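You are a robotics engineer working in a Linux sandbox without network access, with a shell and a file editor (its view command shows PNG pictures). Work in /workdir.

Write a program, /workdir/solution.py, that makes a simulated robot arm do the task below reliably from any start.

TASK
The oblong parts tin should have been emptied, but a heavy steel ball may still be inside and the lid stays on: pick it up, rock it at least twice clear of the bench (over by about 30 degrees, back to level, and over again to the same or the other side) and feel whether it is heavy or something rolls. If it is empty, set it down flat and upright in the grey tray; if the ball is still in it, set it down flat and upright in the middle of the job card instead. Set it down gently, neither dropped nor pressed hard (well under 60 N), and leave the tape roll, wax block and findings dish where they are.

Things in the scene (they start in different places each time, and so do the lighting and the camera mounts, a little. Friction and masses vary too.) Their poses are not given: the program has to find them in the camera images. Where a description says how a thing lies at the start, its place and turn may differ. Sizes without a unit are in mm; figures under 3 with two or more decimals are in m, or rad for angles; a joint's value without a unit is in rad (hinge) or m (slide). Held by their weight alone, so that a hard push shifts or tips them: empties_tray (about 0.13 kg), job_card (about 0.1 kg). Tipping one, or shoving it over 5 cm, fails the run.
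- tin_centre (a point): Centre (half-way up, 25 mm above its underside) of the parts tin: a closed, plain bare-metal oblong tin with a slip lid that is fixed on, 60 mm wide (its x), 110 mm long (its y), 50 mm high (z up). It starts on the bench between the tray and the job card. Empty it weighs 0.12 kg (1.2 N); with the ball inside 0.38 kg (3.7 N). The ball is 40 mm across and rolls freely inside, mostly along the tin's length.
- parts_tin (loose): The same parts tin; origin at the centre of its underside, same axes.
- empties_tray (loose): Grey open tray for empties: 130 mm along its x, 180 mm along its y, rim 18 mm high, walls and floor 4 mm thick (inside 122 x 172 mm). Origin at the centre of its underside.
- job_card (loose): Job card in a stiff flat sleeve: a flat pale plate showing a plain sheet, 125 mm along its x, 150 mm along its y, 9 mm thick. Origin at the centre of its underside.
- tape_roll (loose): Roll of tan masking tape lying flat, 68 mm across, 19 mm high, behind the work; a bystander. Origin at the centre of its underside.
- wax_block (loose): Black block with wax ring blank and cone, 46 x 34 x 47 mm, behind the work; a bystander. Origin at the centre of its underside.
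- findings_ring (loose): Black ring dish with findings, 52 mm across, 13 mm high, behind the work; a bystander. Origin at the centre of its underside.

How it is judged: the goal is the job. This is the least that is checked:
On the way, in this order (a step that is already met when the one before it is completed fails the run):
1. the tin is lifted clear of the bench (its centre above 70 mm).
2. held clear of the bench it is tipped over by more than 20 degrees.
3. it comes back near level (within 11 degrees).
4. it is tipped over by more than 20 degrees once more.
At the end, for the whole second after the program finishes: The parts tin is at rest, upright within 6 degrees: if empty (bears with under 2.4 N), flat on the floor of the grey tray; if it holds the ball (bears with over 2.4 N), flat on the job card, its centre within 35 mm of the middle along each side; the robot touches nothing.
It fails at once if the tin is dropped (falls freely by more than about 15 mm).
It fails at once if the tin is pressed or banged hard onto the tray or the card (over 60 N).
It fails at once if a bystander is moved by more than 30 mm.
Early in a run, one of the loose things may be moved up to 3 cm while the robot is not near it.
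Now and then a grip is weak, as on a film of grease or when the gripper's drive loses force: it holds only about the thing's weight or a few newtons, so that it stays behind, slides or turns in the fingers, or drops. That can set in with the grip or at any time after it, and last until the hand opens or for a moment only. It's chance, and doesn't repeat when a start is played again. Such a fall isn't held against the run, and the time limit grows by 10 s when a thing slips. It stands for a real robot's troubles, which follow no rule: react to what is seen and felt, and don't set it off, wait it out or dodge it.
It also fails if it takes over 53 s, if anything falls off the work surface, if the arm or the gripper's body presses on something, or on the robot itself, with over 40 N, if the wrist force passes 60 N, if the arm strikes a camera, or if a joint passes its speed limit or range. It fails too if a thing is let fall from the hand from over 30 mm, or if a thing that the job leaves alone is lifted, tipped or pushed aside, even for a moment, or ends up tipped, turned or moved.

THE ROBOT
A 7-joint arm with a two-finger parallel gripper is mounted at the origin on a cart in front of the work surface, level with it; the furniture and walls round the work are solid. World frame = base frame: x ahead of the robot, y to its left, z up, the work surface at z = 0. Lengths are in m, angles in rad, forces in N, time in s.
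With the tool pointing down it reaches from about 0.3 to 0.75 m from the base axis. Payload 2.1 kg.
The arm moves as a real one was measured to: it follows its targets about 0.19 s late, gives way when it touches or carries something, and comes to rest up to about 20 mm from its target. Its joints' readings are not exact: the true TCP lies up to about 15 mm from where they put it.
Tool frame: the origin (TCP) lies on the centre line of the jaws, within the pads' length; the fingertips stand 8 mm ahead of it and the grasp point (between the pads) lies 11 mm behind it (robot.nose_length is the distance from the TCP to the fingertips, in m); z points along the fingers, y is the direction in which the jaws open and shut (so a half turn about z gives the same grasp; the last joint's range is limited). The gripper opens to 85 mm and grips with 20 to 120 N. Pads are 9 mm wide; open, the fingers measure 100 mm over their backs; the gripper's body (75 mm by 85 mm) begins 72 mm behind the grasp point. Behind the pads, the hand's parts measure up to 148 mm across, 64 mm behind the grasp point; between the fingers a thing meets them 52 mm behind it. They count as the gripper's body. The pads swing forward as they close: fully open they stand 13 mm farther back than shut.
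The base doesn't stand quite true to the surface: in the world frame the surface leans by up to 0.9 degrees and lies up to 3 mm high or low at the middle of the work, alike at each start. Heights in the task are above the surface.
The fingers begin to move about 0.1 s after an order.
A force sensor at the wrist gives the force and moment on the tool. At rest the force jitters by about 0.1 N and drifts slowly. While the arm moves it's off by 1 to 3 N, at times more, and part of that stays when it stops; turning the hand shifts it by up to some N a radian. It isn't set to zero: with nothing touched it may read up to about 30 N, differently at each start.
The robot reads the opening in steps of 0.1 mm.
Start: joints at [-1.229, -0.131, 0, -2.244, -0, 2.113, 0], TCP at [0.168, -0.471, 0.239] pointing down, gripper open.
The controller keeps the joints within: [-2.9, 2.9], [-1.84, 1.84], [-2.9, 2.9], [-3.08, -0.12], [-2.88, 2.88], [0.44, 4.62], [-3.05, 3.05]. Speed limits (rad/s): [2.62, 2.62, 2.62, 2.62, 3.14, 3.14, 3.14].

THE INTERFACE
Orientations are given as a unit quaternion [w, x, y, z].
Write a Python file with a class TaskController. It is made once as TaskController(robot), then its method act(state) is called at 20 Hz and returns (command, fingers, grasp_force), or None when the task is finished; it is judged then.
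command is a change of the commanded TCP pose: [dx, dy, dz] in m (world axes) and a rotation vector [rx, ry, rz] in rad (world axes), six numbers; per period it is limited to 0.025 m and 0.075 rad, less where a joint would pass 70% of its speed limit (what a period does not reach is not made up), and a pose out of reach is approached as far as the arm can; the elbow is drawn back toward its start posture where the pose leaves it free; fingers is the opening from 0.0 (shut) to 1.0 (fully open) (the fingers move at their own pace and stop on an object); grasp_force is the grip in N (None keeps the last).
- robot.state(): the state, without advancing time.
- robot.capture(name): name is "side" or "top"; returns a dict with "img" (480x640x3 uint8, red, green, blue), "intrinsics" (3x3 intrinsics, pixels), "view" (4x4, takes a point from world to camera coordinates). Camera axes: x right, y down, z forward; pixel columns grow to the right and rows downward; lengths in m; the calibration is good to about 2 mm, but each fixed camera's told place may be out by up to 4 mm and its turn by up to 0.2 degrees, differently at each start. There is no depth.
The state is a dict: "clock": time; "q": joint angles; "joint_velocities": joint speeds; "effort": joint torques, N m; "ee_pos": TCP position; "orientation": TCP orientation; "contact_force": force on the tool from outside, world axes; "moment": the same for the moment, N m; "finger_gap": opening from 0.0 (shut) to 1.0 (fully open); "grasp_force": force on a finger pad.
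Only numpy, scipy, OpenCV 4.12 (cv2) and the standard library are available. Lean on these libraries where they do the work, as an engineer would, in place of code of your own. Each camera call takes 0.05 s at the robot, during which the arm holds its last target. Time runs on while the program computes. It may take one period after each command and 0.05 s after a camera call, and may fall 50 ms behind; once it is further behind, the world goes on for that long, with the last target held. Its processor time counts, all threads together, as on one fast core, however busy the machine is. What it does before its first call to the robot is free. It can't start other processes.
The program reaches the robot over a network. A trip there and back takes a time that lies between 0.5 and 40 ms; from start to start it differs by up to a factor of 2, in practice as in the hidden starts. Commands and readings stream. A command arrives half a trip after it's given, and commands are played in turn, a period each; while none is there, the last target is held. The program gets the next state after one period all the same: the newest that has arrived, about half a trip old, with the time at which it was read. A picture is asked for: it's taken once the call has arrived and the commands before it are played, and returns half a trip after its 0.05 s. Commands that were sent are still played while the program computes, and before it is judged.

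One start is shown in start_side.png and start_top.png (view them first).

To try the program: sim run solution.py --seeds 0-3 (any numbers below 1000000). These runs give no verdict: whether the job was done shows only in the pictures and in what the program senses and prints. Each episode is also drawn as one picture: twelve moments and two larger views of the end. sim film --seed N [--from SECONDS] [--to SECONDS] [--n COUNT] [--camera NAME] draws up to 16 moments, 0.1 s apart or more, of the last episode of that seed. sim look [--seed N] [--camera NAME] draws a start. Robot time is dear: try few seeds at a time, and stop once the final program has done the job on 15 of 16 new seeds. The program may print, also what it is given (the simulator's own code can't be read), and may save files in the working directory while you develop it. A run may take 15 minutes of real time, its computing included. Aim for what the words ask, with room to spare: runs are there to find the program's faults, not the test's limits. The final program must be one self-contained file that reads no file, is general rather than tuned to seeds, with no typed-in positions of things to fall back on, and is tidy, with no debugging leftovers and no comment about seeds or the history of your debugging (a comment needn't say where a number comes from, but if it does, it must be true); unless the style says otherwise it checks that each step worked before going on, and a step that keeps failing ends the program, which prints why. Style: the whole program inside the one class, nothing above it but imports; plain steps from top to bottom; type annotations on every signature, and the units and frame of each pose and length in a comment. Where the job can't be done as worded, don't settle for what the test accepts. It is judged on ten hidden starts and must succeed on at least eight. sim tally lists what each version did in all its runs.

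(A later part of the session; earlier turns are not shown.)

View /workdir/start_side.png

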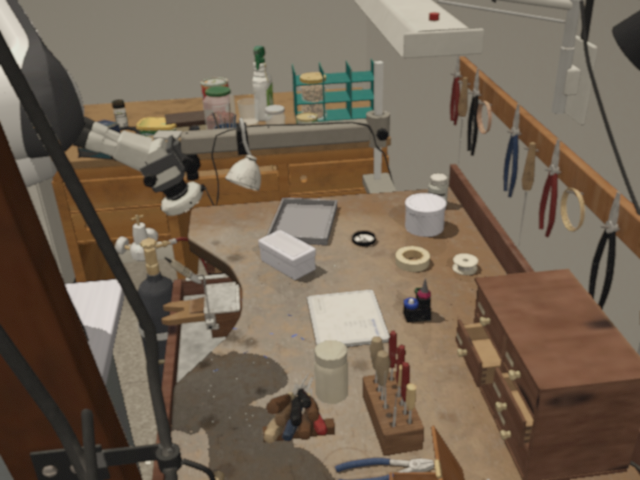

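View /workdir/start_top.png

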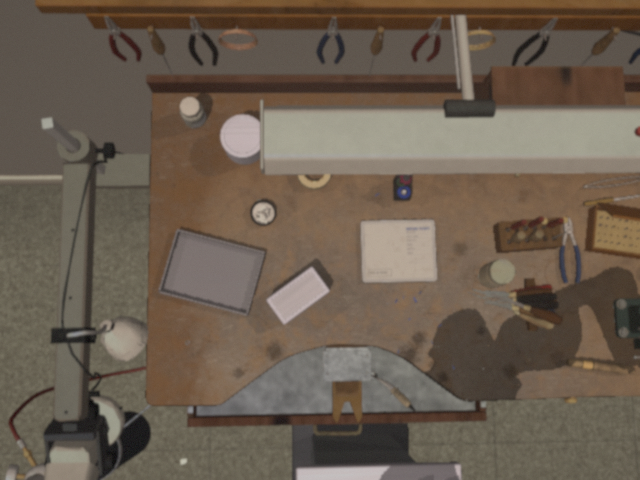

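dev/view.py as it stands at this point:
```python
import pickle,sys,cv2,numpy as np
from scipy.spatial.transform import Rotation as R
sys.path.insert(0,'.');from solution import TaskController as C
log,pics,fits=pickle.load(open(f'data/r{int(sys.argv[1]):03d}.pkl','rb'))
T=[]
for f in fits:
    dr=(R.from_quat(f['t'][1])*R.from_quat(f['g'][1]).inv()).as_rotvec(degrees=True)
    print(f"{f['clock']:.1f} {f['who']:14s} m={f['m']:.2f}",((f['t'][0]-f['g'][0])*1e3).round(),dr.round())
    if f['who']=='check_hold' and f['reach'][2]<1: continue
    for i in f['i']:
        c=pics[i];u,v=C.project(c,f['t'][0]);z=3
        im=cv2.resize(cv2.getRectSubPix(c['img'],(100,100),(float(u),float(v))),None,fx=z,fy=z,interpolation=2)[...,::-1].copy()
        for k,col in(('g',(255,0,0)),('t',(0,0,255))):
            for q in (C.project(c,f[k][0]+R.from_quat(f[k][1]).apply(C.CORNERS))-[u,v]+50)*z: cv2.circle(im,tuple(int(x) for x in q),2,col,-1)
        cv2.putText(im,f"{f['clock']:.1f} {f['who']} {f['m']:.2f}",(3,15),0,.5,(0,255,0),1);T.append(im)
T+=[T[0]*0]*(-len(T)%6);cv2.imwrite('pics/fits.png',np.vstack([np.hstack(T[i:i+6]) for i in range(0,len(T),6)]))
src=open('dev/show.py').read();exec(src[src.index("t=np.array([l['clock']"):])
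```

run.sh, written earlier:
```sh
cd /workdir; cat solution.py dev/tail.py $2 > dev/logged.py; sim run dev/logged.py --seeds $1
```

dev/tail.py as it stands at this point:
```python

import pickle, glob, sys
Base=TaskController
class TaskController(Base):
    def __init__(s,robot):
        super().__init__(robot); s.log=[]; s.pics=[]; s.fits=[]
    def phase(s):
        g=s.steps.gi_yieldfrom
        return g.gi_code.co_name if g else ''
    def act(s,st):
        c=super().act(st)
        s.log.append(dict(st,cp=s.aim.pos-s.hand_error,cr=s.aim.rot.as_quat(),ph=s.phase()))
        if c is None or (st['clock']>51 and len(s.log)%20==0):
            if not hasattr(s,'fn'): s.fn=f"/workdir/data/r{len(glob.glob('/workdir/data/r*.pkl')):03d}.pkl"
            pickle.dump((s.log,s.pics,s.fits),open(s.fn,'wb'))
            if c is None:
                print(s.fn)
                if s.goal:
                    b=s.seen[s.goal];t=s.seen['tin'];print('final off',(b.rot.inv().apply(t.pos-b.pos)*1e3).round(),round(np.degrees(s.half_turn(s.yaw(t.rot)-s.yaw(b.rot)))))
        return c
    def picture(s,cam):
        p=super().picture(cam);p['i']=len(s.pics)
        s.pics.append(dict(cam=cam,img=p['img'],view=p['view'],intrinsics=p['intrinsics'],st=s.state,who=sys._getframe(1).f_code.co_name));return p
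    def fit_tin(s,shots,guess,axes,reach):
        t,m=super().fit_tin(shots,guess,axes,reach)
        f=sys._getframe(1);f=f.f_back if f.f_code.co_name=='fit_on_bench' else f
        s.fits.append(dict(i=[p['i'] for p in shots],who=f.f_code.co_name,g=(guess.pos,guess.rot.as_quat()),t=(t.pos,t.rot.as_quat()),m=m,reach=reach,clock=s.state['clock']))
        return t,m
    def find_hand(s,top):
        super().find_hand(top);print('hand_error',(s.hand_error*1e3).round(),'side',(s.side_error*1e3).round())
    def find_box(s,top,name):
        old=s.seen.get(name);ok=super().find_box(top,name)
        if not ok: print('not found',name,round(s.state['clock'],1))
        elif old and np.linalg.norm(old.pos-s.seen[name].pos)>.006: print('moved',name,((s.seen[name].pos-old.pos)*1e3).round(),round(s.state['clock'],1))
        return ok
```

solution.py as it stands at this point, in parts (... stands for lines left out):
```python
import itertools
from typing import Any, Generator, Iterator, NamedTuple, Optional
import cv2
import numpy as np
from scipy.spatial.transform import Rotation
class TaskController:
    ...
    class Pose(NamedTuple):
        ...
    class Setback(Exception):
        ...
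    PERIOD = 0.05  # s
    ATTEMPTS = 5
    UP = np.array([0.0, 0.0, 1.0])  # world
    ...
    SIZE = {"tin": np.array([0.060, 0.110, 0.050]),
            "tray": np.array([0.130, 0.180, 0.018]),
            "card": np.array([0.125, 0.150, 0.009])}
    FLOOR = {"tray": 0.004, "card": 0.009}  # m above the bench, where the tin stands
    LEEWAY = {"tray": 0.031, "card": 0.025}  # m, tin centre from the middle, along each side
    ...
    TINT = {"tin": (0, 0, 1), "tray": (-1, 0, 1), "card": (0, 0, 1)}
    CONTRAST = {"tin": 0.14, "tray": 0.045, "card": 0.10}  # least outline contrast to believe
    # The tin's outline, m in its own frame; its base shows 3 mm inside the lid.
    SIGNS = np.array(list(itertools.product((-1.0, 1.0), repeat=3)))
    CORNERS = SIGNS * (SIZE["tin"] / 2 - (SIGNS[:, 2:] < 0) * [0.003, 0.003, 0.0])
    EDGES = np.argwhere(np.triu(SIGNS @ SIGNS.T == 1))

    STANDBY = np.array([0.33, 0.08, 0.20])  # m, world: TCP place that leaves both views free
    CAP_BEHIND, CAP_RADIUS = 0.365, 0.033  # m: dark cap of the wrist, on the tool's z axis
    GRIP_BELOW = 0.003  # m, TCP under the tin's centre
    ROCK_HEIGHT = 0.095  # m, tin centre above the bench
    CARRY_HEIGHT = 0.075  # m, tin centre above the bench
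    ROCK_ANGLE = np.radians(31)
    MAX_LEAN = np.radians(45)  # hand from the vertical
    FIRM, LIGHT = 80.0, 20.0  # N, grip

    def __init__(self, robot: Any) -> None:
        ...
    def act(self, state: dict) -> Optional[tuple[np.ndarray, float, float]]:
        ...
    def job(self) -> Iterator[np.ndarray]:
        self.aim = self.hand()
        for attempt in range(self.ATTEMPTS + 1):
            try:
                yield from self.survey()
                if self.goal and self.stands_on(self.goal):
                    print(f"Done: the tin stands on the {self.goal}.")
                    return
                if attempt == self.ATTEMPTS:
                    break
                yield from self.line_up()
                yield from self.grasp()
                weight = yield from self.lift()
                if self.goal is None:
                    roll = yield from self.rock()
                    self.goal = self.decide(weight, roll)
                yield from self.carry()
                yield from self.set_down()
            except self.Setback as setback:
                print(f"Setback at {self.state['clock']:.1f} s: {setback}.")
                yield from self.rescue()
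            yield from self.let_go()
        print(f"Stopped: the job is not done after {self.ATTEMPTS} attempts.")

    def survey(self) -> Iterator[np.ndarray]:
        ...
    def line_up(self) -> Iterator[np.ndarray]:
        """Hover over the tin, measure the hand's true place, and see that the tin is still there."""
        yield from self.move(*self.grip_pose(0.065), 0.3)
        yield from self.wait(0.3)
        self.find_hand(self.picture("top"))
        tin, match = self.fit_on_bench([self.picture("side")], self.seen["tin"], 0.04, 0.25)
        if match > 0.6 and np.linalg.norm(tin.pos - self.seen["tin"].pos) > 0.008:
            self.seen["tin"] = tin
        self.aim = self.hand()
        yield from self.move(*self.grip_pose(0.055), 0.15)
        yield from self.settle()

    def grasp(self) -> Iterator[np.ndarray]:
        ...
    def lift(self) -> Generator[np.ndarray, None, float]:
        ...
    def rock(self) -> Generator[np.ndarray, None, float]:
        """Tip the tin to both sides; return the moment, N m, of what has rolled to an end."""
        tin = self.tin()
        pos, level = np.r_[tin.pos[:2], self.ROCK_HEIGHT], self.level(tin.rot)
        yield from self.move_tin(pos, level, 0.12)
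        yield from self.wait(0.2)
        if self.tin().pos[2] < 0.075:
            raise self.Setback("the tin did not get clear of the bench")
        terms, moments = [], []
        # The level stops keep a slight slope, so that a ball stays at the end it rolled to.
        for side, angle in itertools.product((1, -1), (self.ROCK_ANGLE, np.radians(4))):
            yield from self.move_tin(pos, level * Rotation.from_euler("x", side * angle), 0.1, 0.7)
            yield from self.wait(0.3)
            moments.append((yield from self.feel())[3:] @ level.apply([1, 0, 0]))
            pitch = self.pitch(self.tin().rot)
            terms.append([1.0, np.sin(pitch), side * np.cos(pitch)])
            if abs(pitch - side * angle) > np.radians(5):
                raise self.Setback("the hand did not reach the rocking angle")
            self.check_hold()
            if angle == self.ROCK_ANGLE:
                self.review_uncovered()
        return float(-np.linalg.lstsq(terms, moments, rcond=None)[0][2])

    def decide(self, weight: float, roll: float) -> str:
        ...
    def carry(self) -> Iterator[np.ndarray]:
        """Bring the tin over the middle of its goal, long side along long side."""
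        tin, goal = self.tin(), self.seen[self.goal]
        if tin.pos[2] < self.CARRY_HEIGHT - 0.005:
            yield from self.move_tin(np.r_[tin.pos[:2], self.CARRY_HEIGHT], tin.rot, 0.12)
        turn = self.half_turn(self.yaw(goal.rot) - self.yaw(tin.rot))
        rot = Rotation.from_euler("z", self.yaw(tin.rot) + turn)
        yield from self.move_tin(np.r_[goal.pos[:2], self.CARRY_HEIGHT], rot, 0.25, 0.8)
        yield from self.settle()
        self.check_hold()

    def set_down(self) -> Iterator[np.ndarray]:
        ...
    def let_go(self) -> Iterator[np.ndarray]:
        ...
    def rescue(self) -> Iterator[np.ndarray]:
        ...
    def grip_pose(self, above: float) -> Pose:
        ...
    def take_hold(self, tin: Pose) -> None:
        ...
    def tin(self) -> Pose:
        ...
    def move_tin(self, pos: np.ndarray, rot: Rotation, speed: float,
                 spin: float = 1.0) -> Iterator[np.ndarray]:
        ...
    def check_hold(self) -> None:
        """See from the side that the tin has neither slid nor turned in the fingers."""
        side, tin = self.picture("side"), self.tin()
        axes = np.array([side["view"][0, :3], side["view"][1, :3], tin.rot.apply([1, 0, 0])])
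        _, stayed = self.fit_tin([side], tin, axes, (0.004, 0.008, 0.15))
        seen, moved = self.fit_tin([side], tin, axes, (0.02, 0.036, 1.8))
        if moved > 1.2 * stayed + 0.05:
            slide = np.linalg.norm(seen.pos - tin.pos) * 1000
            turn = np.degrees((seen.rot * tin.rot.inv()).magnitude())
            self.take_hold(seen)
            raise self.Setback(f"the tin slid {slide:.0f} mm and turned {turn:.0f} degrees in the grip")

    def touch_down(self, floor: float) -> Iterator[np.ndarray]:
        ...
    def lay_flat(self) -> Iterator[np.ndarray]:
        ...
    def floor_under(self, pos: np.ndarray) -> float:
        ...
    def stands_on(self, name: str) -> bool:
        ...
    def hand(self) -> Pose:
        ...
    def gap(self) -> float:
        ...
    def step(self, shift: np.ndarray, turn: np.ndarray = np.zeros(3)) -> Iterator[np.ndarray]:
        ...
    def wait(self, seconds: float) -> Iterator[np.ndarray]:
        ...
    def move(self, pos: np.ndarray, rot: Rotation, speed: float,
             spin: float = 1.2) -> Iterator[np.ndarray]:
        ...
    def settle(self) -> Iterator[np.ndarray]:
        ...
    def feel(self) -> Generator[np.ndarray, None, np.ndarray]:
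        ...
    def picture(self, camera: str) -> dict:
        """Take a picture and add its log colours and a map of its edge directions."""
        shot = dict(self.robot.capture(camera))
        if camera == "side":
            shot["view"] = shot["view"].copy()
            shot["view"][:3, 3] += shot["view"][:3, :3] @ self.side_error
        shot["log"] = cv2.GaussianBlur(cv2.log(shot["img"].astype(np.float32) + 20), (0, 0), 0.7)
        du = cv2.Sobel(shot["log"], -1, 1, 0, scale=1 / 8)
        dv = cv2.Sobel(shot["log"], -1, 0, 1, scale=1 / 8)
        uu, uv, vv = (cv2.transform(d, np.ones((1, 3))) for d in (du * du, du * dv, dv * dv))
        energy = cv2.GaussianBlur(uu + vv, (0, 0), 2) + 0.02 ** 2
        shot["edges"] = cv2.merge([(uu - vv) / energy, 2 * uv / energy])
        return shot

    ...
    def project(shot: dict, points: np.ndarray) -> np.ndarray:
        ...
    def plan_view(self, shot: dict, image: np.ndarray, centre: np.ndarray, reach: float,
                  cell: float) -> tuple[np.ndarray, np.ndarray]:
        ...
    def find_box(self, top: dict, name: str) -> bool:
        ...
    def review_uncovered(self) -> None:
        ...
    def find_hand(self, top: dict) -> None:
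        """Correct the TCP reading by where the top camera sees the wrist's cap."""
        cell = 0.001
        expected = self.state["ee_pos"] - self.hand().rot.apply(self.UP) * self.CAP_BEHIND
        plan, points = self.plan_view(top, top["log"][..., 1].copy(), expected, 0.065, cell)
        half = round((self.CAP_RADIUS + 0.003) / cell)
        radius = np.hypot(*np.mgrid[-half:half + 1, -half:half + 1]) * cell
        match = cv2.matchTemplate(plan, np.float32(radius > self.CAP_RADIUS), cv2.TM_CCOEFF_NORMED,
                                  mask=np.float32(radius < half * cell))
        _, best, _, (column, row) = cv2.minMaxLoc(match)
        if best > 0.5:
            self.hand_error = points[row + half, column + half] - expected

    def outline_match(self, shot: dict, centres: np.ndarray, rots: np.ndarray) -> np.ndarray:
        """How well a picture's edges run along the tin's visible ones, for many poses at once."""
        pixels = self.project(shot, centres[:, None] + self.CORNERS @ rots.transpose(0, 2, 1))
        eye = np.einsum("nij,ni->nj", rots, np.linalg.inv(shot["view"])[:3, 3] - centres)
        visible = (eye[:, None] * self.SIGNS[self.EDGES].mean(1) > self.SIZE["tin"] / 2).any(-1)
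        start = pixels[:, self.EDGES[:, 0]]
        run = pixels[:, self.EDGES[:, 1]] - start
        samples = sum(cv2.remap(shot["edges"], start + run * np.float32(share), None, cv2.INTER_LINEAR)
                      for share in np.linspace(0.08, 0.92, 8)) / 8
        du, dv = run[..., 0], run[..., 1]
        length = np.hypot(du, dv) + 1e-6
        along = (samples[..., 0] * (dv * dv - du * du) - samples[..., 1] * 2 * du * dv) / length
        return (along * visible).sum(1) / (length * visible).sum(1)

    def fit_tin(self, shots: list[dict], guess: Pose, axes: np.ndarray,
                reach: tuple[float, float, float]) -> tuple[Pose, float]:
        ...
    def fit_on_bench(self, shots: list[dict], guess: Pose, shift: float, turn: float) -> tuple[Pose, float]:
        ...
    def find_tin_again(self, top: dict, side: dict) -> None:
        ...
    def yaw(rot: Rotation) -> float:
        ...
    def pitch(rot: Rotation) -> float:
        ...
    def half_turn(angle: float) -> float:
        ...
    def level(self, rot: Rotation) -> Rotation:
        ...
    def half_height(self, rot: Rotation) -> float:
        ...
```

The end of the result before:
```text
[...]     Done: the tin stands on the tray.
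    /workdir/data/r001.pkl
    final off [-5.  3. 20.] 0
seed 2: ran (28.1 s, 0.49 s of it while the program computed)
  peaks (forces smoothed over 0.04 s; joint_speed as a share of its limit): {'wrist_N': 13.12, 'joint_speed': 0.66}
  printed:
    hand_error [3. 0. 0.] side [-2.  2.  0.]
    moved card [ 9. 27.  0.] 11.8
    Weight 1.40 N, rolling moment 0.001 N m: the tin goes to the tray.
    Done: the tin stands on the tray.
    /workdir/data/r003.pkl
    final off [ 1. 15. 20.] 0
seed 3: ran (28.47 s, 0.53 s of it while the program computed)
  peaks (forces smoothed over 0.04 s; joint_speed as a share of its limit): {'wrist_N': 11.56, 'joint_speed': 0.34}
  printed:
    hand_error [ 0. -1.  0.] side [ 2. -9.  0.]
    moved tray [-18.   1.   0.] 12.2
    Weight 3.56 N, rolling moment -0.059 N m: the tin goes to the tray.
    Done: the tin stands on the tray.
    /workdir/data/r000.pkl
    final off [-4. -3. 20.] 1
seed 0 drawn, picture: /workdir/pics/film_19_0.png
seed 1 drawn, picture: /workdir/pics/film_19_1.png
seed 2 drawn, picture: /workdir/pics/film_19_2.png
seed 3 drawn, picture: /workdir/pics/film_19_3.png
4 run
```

```bash
cd /workdir; sed -i 's/return float(-np.linalg.lstsq/return float(np.linalg.lstsq/' solution.py; python dev/view.py 3 | tail -30; cp pics/fits.png pics/a.png; python dev/view.py 2
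```

View /workdir/pics/plot.png

View /workdir/pics/a.png

View /workdir/pics/film_19_2.png

```text
2.4 survey         m=1.97 [-1.  1.  0.] [ 0.  0. -1.]
2.4 survey         m=1.56 [-2.  2.  0.] [0. 0. 0.]
4.0 line_up        m=1.27 [0. 1. 0.] [0. 0. 1.]
7.8 grasp          m=0.69 [-3.  5.  0.] [0. 0. 0.]
9.2 check_hold     m=0.65 [1. 0. 0.] [ 1. -1.  0.]
9.2 check_hold     m=0.65 [0. 0. 0.] [ 1. -1.  0.]
11.8 check_hold     m=0.90 [2. 1. 3.] [ 1. -1.  0.]
11.8 check_hold     m=0.90 [2. 1. 3.] [ 1. -1.  0.]
13.6 check_hold     m=0.80 [1. 1. 1.] [ 0. -0.  0.]
13.6 check_hold     m=0.80 [1. 1. 1.] [ 0. -0.  0.]
15.6 check_hold     m=0.79 [-1. -0. -1.] [-0.  0.  0.]
15.6 check_hold     m=0.79 [-1. -0. -1.] [-0.  0.  0.]
17.4 check_hold     m=0.67 [1. 0. 0.] [ 1. -1.  0.]
17.4 check_hold     m=0.67 [1. 0. 0.] [ 1. -1.  0.]
21.1 check_hold     m=0.86 [1. 3. 5.] [-1. -0. -0.]
21.1 check_hold     m=0.86 [-6. 19. 31.] [-37.  -4.  -0.]
26.5 find_tin_again m=1.49 [ 0. 10.  0.] [0. 0. 0.]
26.5 find_tin_again m=0.67 [-7. 49.  0.] [-0. -0.  1.]
26.5 find_tin_again m=1.55 [-0.  1. -2.] [ 1.  0. -0.]
2.4 survey         m=2.12 [0. 0. 0.] [0. 0. 0.]
2.4 survey         m=1.35 [-3. -3.  0.] [0. 0. 0.]
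4.2 line_up        m=1.01 [0. 1. 0.] [0. 0. 1.]
8.0 grasp          m=0.71 [-2.  3.  0.] [0. 0. 0.]
9.5 check_hold     m=0.66 [ 1. -0. -0.] [-1.  1. -0.]
9.5 check_hold     m=0.66 [ 1. -0. -0.] [-1.  1. -0.]
12.0 check_hold     m=0.63 [2. 2. 3.] [ 2. -2.  0.]
12.0 check_hold     m=0.58 [ 10.  -8. -11.] [-52.  46.  -0.]
13.8 check_hold     m=0.51 [1. 1. 3.] [-1.  1. -0.]
13.8 check_hold     m=0.50 [0. 2. 4.] [ 41. -35.   0.]
15.8 check_hold     m=0.96 [-1. -3. -5.] [-6.  5.  0.]
15.8 check_hold     m=0.96 [-1. -3. -5.] [-6.  5.  0.]
17.6 check_hold     m=0.58 [2. 0. 1.] [-1.  1. -0.]
17.6 check_hold     m=0.58 [2. 0. 1.] [-1.  1. -0.]
21.3 check_hold     m=0.90 [-1.  1.  1.] [-1.  0. -0.]
21.3 check_hold     m=0.96 [-9. 12. 18.] [-23.   0.  -0.]
26.4 find_tin_again m=1.55 [-1.  5.  0.] [0. 0. 1.]
26.4 find_tin_again m=0.78 [ -4. -34.   0.] [ 0. -0. -1.]
26.4 find_tin_again m=1.65 [ 0. -0.  2.] [ 2.  0. -0.]
```

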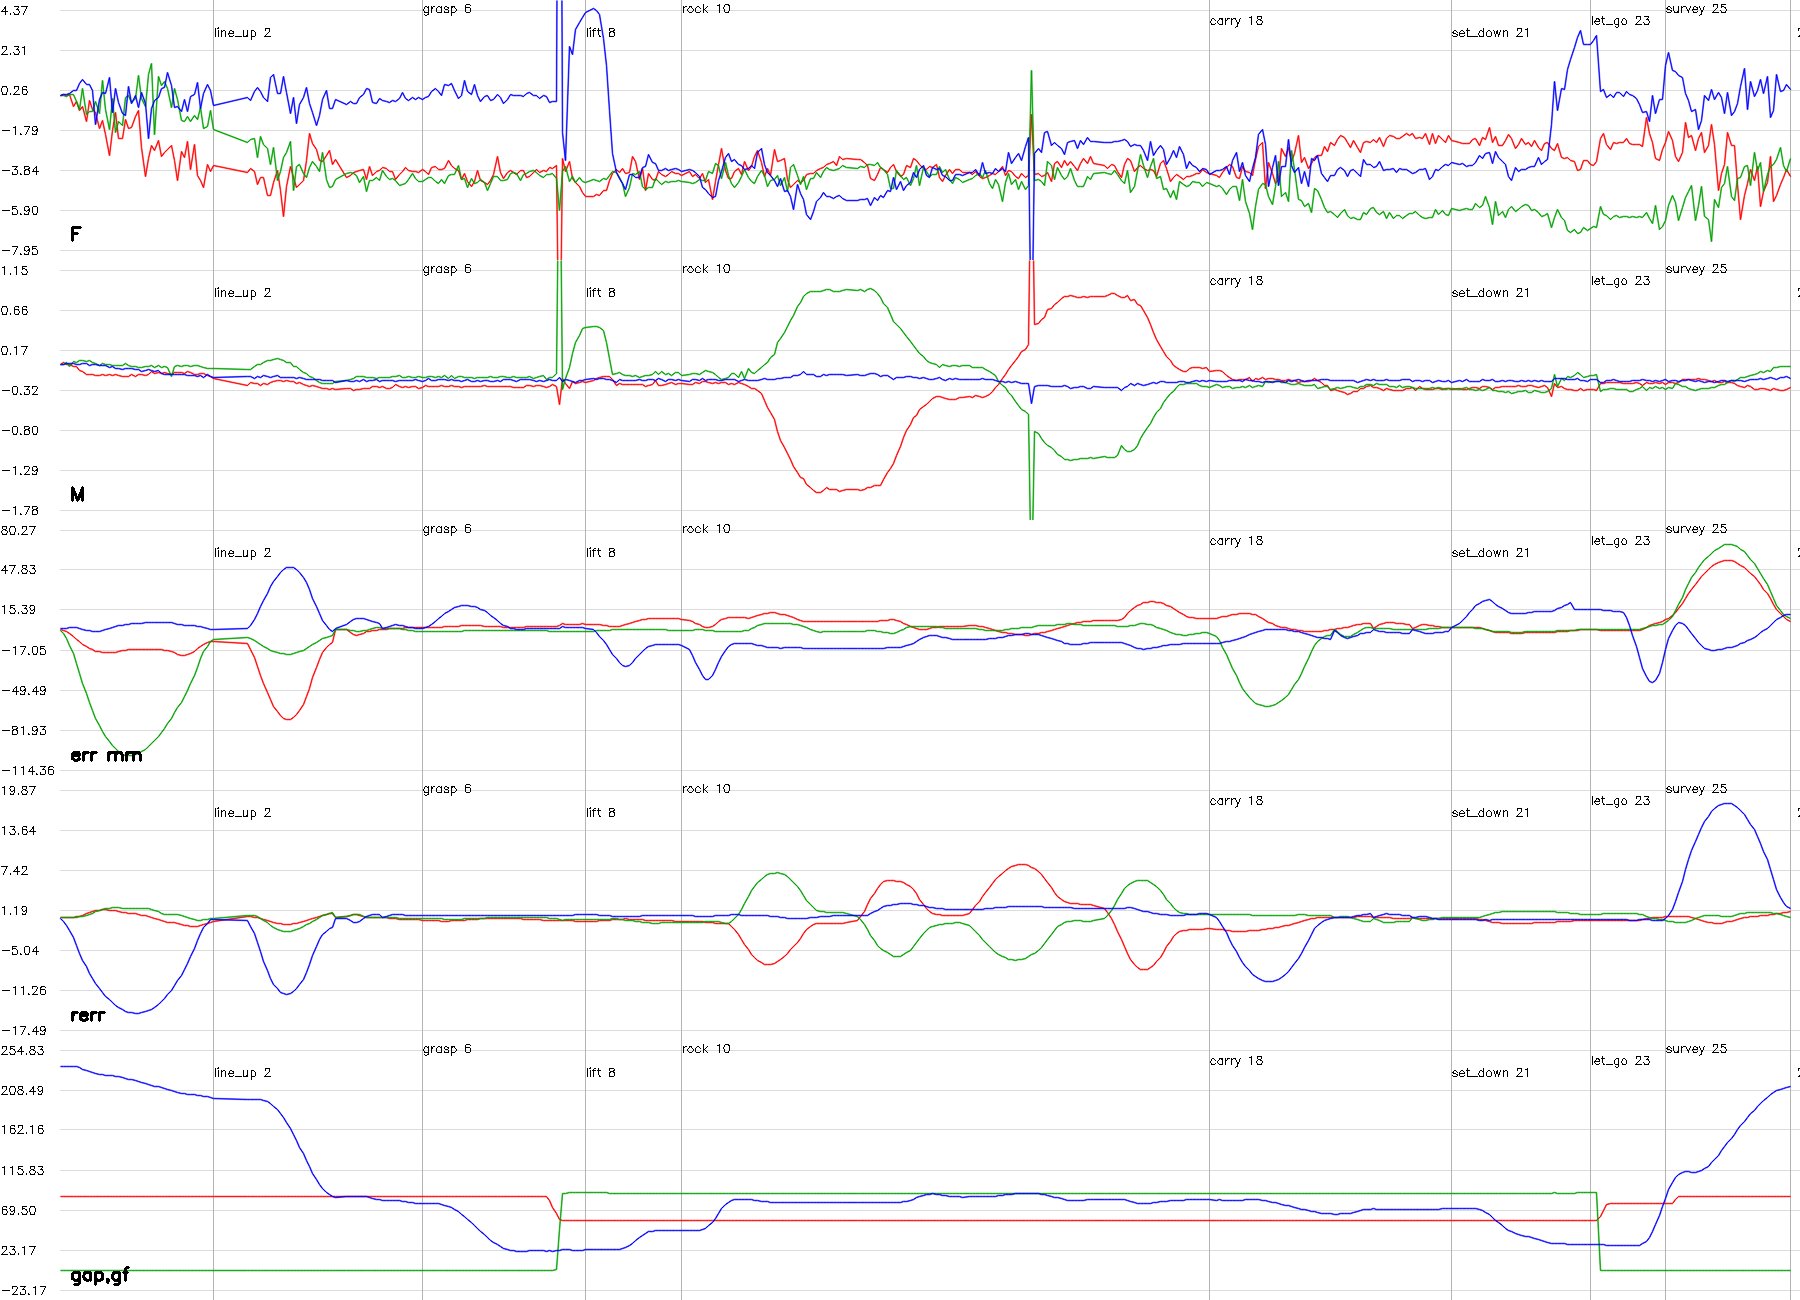

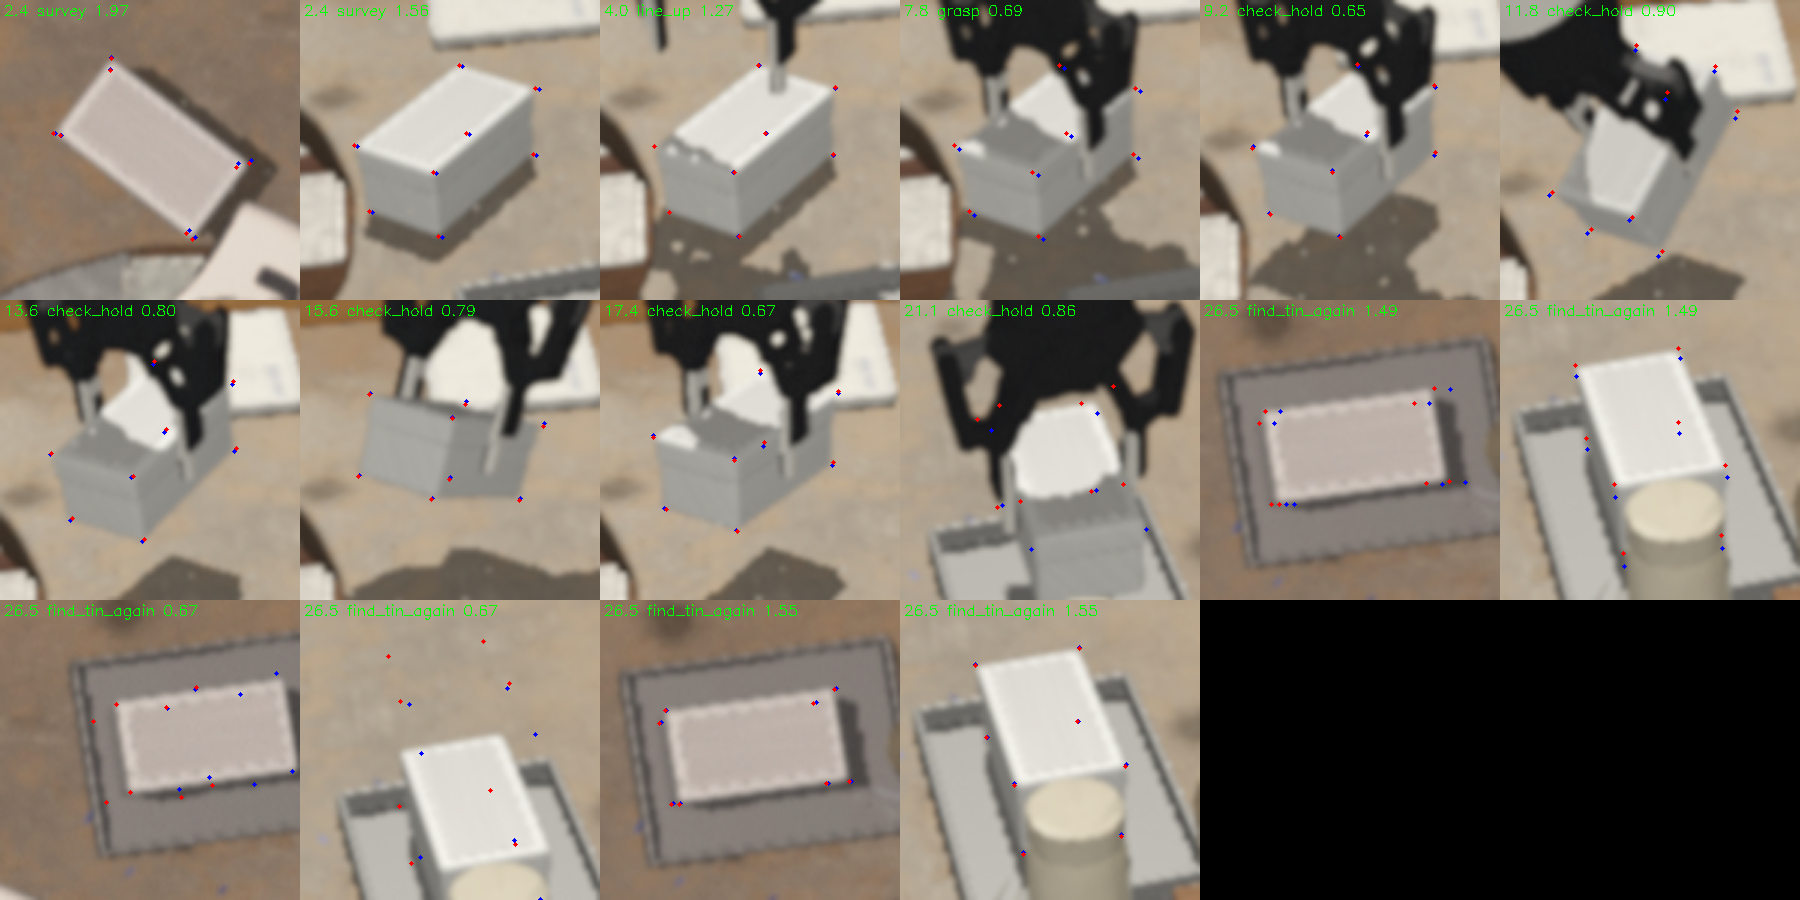

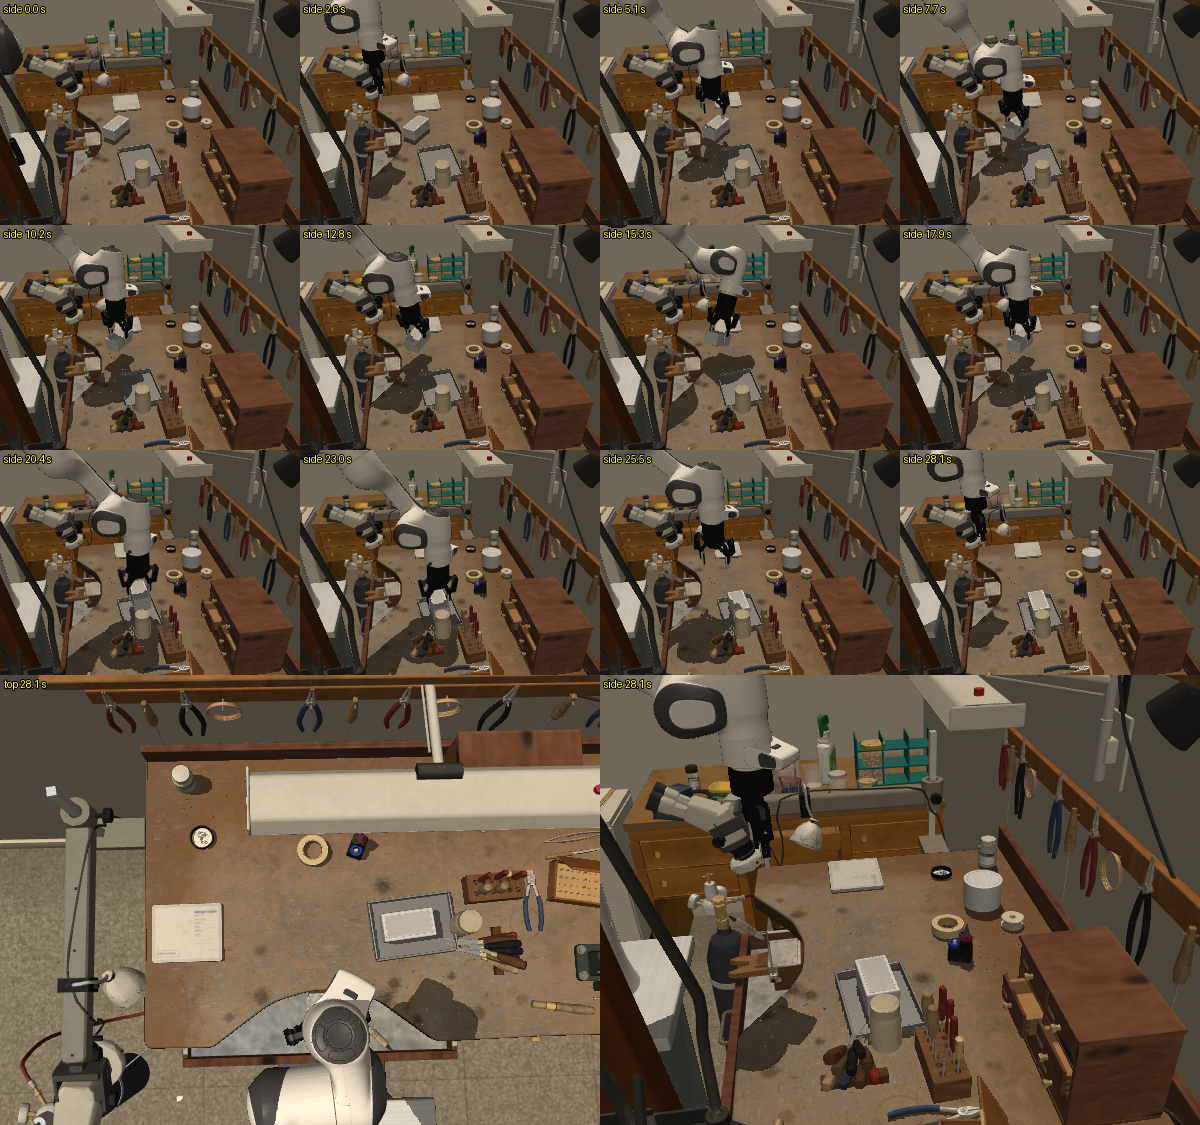

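```bash
cd /workdir; python - <<'E'
s=open('solution.py').read()
def rep(a,b):
    global s
    assert s.count(a)==1,a
    s=s.replace(a,b)
rep("np.array([0.33, 0.08, 0.20])","np.array([0.30, -0.20, 0.20])")
rep("ROCK_HEIGHT = 0.095","ROCK_HEIGHT = 0.105")
rep("""        shot["edges"] = cv2.merge""","""        gripper = cv2.dilate(np.uint8(shot["img"][..., 0] < 45), np.ones((5, 5)))
        energy[gripper > 0] = np.inf  # the black gripper's own outline is left out
        shot["edges"] = cv2.merge""")
rep("(0.004, 0.008, 0.15))","(0.006, 0.009, 0.15))")
rep("""        yield from self.move_tin(np.r_[goal.pos[:2], self.CARRY_HEIGHT], rot, 0.25, 0.8)
""","""        pos = np.r_[goal.pos[:2], self.CARRY_HEIGHT]
        yield from self.move_tin(pos, rot, 0.25, 0.8)
        yield from self.wait(0.3)
        self.find_hand(self.picture("top"))
        yield from self.move_tin(pos, rot, 0.15)
""")
rep("""        self.aim = self.hand()
        yield from self.move(*self.grip_pose(0.055)""","""        yield from self.move(*self.grip_pose(0.055)""")
rep("""            self.hand_error = points[row + half, column + half] - expected
""","""            self.hand_error = points[row + half, column + half] - expected
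        self.aim = self.hand()
""")
open('solution.py','w').write(s)
E
cat > dev/slip.py <<'E'
import pickle,sys,cv2,numpy as np,glob
from scipy.spatial.transform import Rotation as R
sys.path.insert(0,'.');from solution import TaskController as C
class Rob:
    def capture(s,n): return s.p
rb=Rob();c=C(rb);rng=np.random.default_rng(0);N=[];S=[]
for fn in sorted(glob.glob('data/r*.pkl'))[int(sys.argv[1]):]:
    log,pics,fits=pickle.load(open(fn,'rb'))
    for f in fits:
        if f['who']!='check_hold' or f['reach'][2]>1: continue
        rb.p=pics[f['i'][0]];side=c.picture('side');t=C.Pose(f['g'][0],R.from_quat(f['g'][1]))
        axes=np.array([side["view"][0,:3],side["view"][1,:3],t.rot.apply([1,0,0])])
        for k,(dz,a) in enumerate([(0,0),(.02,0),(.005,25),(.005,-25),(.005,70)]):
            g=C.Pose(t.pos+[0,0,dz],t.rot*R.from_euler('x',a,degrees=True))
            _,s0=c.fit_tin([side],g,axes,(.006,.009,.15));b,s1=c.fit_tin([side],g,axes,(.02,.036,1.8))
            e=np.degrees((b.rot*t.rot.inv()).magnitude())
            S.append((k,s0,s1,s1>1.2*s0+.05,e<12))
            if k==0 and s1>s0+.02: print(fn,f['clock'],round(s0,2),round(s1,2),round(e))
S=np.array(S)
for k in range(5):
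    x=S[S[:,0]==k];print(k,len(x),'stayed',np.percentile(x[:,1],[0,10,50,90,100]).round(2),'flag',x[:,3].mean().round(2),'right',x[:,4].mean().round(2))
E
python dev/slip.py 0
```

```text
data/r000.pkl 17.7917 0.68 0.94 26
data/r001.pkl 21.075 1.03 1.21 40
data/r002.pkl 21.275 0.87 0.96 23
0 24 stayed [0.5  0.61 0.8  1.01 1.24] flag 0.04 right 0.83
1 24 stayed [0.27 0.29 0.45 0.75 1.  ] flag 0.83 right 0.88
2 24 stayed [0.19 0.28 0.38 0.55 0.75] flag 0.96 right 0.88
3 24 stayed [0.15 0.17 0.26 0.56 0.82] flag 1.0 right 0.88
4 24 stayed [0.16 0.19 0.28 0.62 0.83] flag 1.0 right 0.79
```

```bash
cd /workdir; cat > dev/e.py <<'E'
import pickle,sys,cv2,numpy as np,glob
from scipy.spatial.transform import Rotation as R
sys.path.insert(0,'.');from solution import TaskController as C
class Rob:
    def capture(s,n): return s.p
rb=Rob();c=C(rb);A=[];B=[]
for n,t0 in [(0,17.79),(1,21.07),(2,21.27),(2,13.8)]:
    log,pics,fits=pickle.load(open(f'data/r{n:03d}.pkl','rb'))
    f=min([f for f in fits if f['who']=='check_hold'],key=lambda f:abs(f['clock']-t0))
    rb.p=pics[f['i'][0]];side=c.picture('side');t=C.Pose(f['g'][0],R.from_quat(f['g'][1]))
    axes=np.array([side["view"][0,:3],side["view"][1,:3],t.rot.apply([1,0,0])])
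    b,s1=c.fit_tin([side],t,axes,(.02,.036,1.8));u,v=C.project(side,t.pos).round().astype(int)
    im=cv2.resize(side['img'][v-55:v+55,u-55:u+55,::-1],None,fx=4,fy=4,interpolation=2)
    for p,col in((t,(255,0,0)),(b,(0,0,255))):
        for q in (C.project(side,p.pos+p.rot.apply(C.CORNERS))-[u,v]+55.5)*4: cv2.circle(im,tuple(int(x) for x in q),3,col,-1)
    e=np.linalg.norm(side['edges'][v-55:v+55,u-55:u+55],axis=-1)
    A.append(im);B.append(cv2.cvtColor(cv2.resize(np.uint8(np.clip(e*100,0,255)),None,fx=4,fy=4),cv2.COLOR_GRAY2BGR))
cv2.imwrite('pics/a.png',np.vstack([np.hstack(A),np.hstack(B)]))
E
python dev/e.py
```

View /workdir/pics/a.png

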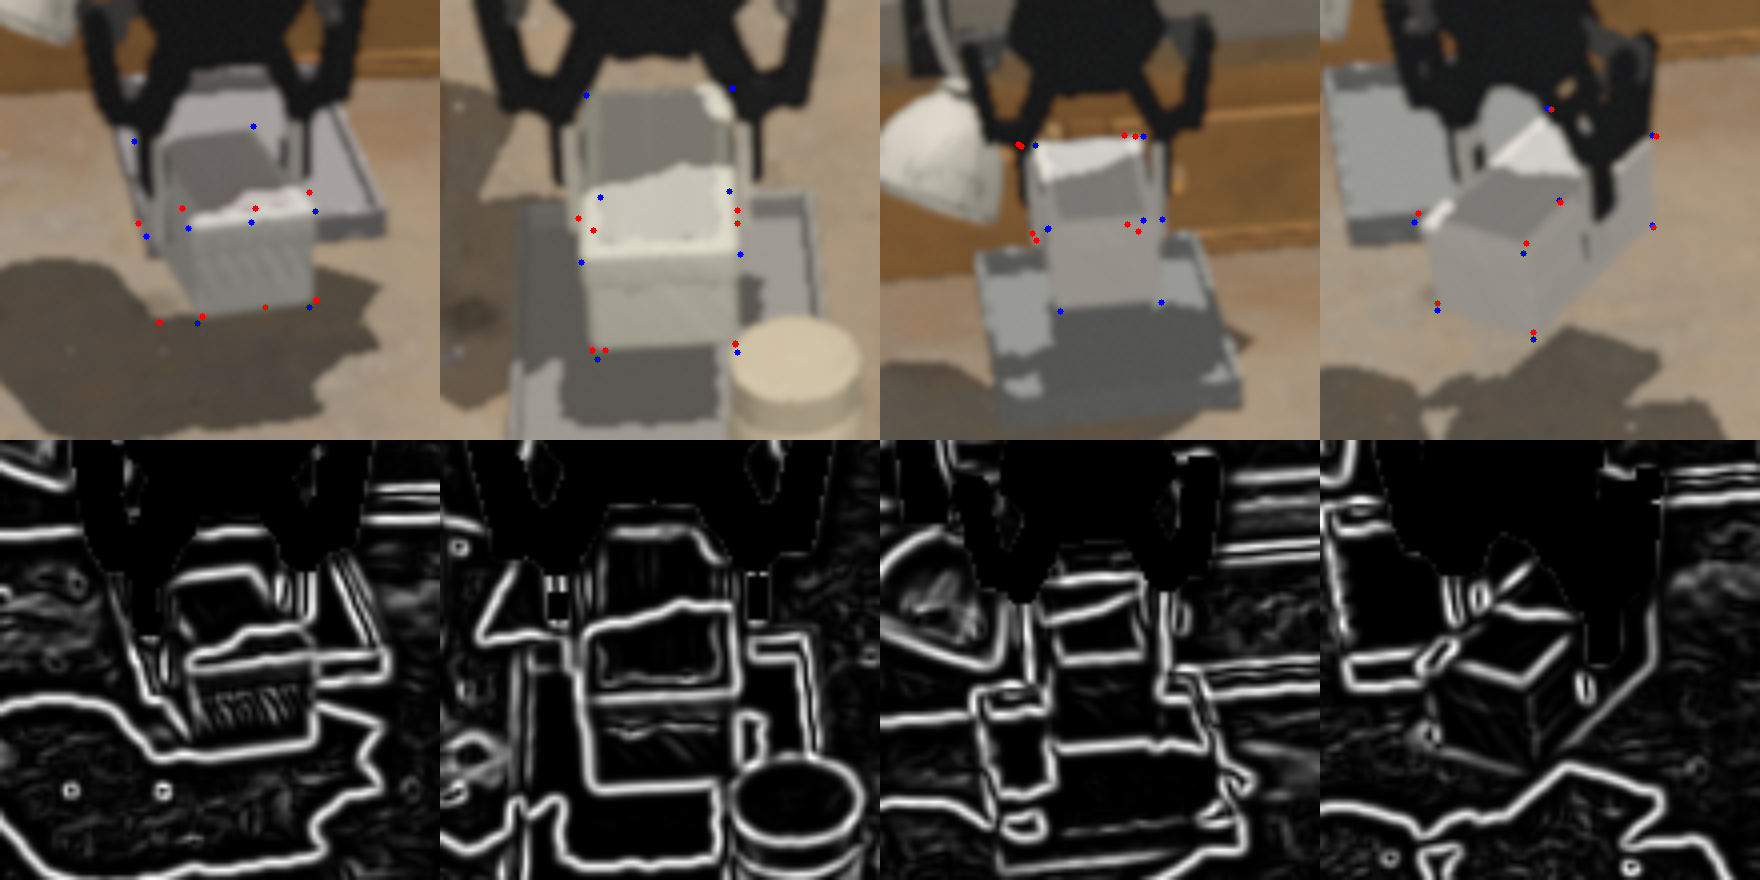

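```bash
cd /workdir; python - <<'E'
s=open('solution.py').read()
def rep(a,b):
    global s
    assert s.count(a)==1,a
    s=s.replace(a,b)
rep("""        visible = (eye[:, None] * self.SIGNS[self.EDGES].mean(1) > self.SIZE["tin"] / 2).any(-1)
""","""        distance = np.linalg.norm(eye, axis=1)
        facing = (eye[:, None] * self.SIGNS[self.EDGES].mean(1) - self.SIZE["tin"] / 2).max(-1)
        visible = np.clip(5 * facing / distance[:, None], 0, 1)  # faces seen edge-on fade out
""")
rep("""        return (along * visible).sum(1) / (length * visible).sum(1)
""","""        usual = 0.45 * shot["intrinsics"][0, 0] / distance  # pixels of edge in a usual view
        return (along * visible).sum(1) / np.sqrt((length * visible).sum(1) * usual)
""")
open('solution.py','w').write(s)
E
python dev/slip.py 0; sed -i 's/0.02 \*\* 2/0.012 ** 2/' solution.py;  python dev/slip.py 0
```

```text
data/r000.pkl 17.7917 0.65 0.68 11
0 24 stayed [0.53 0.64 0.87 1.   1.05] flag 0.0 right 0.96
1 24 stayed [0.3  0.31 0.47 0.77 0.94] flag 0.75 right 0.96
2 24 stayed [0.2  0.29 0.41 0.55 0.72] flag 0.96 right 1.0
3 24 stayed [0.16 0.17 0.28 0.53 0.73] flag 1.0 right 1.0
4 24 stayed [0.17 0.21 0.31 0.58 0.8 ] flag 0.96 right 0.92
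data/r000.pkl 17.7917 0.67 0.7 11
0 24 stayed [0.58 0.69 0.91 1.03 1.08] flag 0.0 right 0.96
1 24 stayed [0.32 0.36 0.51 0.79 0.96] flag 0.75 right 1.0
2 24 stayed [0.26 0.33 0.43 0.57 0.74] flag 0.96 right 1.0
3 24 stayed [0.17 0.19 0.3  0.54 0.73] flag 1.0 right 1.0
4 24 stayed [0.19 0.23 0.33 0.59 0.81] flag 0.96 right 0.92
```

```bash
cd /workdir; sed -i 's/moved > 1.2 \* stayed + 0.05/moved > 1.12 * stayed + 0.04/' solution.py; sed -i 's/s1>1.2\*s0+.05/s1>1.12*s0+.04/' dev/slip.py; bash dev/run.sh 4-11
```

```text
seed 4: ran (27.43 s, 0.53 s of it while the program computed)
  peaks (forces smoothed over 0.04 s; joint_speed as a share of its limit): {'wrist_N': 10.65, 'joint_speed': 0.47}
  printed:
    hand_error [-4.  2.  0.] side [  1. -12.   0.]
    moved tray [-10.  16.   0.] 15.5
    Weight 3.98 N, rolling moment 0.079 N m: the tin goes to the card.
    hand_error [-5.  0.  0.] side [  1. -12.   0.]
    Done: the tin stands on the card.
    /workdir/data/r004.pkl
    final off [ 2. -2. 30.] 0
seed 5: ran (28.42 s, 0.51 s of it while the program computed)
  peaks (forces smoothed over 0.04 s; joint_speed as a share of its limit): {'wrist_N': 11.29, 'joint_speed': 0.38}
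  printed:
    hand_error [-1.  1.  0.] side [-2. -4.  0.]
    moved tray [ 18. -12.   0.] 15.8
    Weight 3.44 N, rolling moment 0.051 N m: the tin goes to the card.
    hand_error [-1. -1.  0.] side [-2. -4.  0.]
    Done: the tin stands on the card.
    /workdir/data/r005.pkl
    final off [-0. -1. 30.] 0
seed 6: ran (45.1 s, 0.69 s of it while the program computed)
  peaks (forces smoothed over 0.04 s; joint_speed as a share of its limit): {'wrist_N': 12.83, 'joint_speed': 0.49}
  printed:
    hand_error [0. 0. 0.] side [ 2. -2.  0.]
    Setback at 12.0 s: the tin slid 16 mm and turned 72 degrees in the grip.
    moved tray [-17. -12.   0.] 19.5
    hand_error [0. 0. 0.] side [ 2. -2.  0.]
    Weight 1.35 N, rolling moment -0.020 N m: the tin goes to the tray.
    hand_error [-1. -1.  0.] side [ 2. -2.  0.]
    Done: the tin stands on the tray.
    /workdir/data/r007.pkl
    final off [ 1.  1. 20.] 0
seed 7: ran (26.82 s, 0.52 s of it while the program computed)
  peaks (forces smoothed over 0.04 s; joint_speed as a share of its limit): {'wrist_N': 13.81, 'joint_speed': 0.43}
  printed:
    hand_error [0. 1. 0.] side [-5. -5.  0.]
    moved card [23.  7.  0.] 11.1
    Weight 1.50 N, rolling moment 0.002 N m: the tin goes to the tray.
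    hand_error [0. 2. 0.] side [-5. -5.  0.]
    Done: the tin stands on the tray.
    /workdir/data/r006.pkl
    final off [-4.  1. 20.] 1
seed 8: ran (28.22 s, 0.51 s of it while the program computed)
  peaks (forces smoothed over 0.04 s; joint_speed as a share of its limit): {'wrist_N': 13.0, 'joint_speed': 0.46}
  printed:
    hand_error [-1.  0.  0.] side [  1. -10.   0.]
    moved tray [15.  4.  0.] 15.2
    Weight 3.71 N, rolling moment 0.057 N m: the tin goes to the card.
    hand_error [-1. -1.  0.] side [  1. -10.   0.]
    Done: the tin stands on the card.
    /workdir/data/r010.pkl
    final off [ -7. -17.  30.] 0
seed 9: ran (27.26 s, 0.56 s of it while the program computed)
  peaks (forces smoothed over 0.04 s; joint_speed as a share of its limit): {'wrist_N': 12.23, 'joint_speed': 0.4}
  printed:
    hand_error [4. 3. 0.] side [-9. -4.  0.]
    moved tray [-14.  20.   0.] 11.4
    Weight 1.06 N, rolling moment -0.011 N m: the tin goes to the tray.
    hand_error [4. 2. 0.] side [-9. -4.  0.]
    Done: the tin stands on the tray.
    /workdir/data/r009.pkl
    final off [-4. -1. 20.] -2
seed 10: ran (28.0 s, 0.54 s of it while the program computed)
  peaks (forces smoothed over 0.04 s; joint_speed as a share of its limit): {'wrist_N': 10.84, 'joint_speed': 0.38}
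  printed:
    hand_error [0. 2. 0.] side [-1.  2.  0.]
    moved card [-14.   9.   0.] 11.8
    Weight 3.87 N, rolling moment 0.066 N m: the tin goes to the card.
    hand_error [0. 0. 0.] side [-1.  2.  0.]
    Done: the tin stands on the card.
    /workdir/data/r008.pkl
    final off [ 5.  9. 30.] -1
seed 11: ran (27.12 s, 0.51 s of it while the program computed)
  peaks (forces smoothed over 0.04 s; joint_speed as a share of its limit): {'wrist_N': 11.16, 'joint_speed': 0.68}
  printed:
    hand_error [-6.  0.  0.] side [6. 3. 0.]
    moved tray [  6. -21.   0.] 11.6
    Weight 4.02 N, rolling moment 0.087 N m: the tin goes to the card.
    hand_error [-6.  1.  0.] side [6. 3. 0.]
    Done: the tin stands on the card.
    /workdir/data/r011.pkl
    final off [-4.  3. 30.] 1
seed 4 drawn, picture: /workdir/pics/film_27_4.png
seed 5 drawn, picture: /workdir/pics/film_27_5.png
seed 6 drawn, picture: /workdir/pics/film_27_6.png
seed 7 drawn, picture: /workdir/pics/film_27_7.png
seed 8 drawn, picture: /workdir/pics/film_27_8.png
seed 9 drawn, picture: /workdir/pics/film_27_9.png
seed 10 drawn, picture: /workdir/pics/film_27_10.png
seed 11 drawn, picture: /workdir/pics/film_27_11.png
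8 run
```

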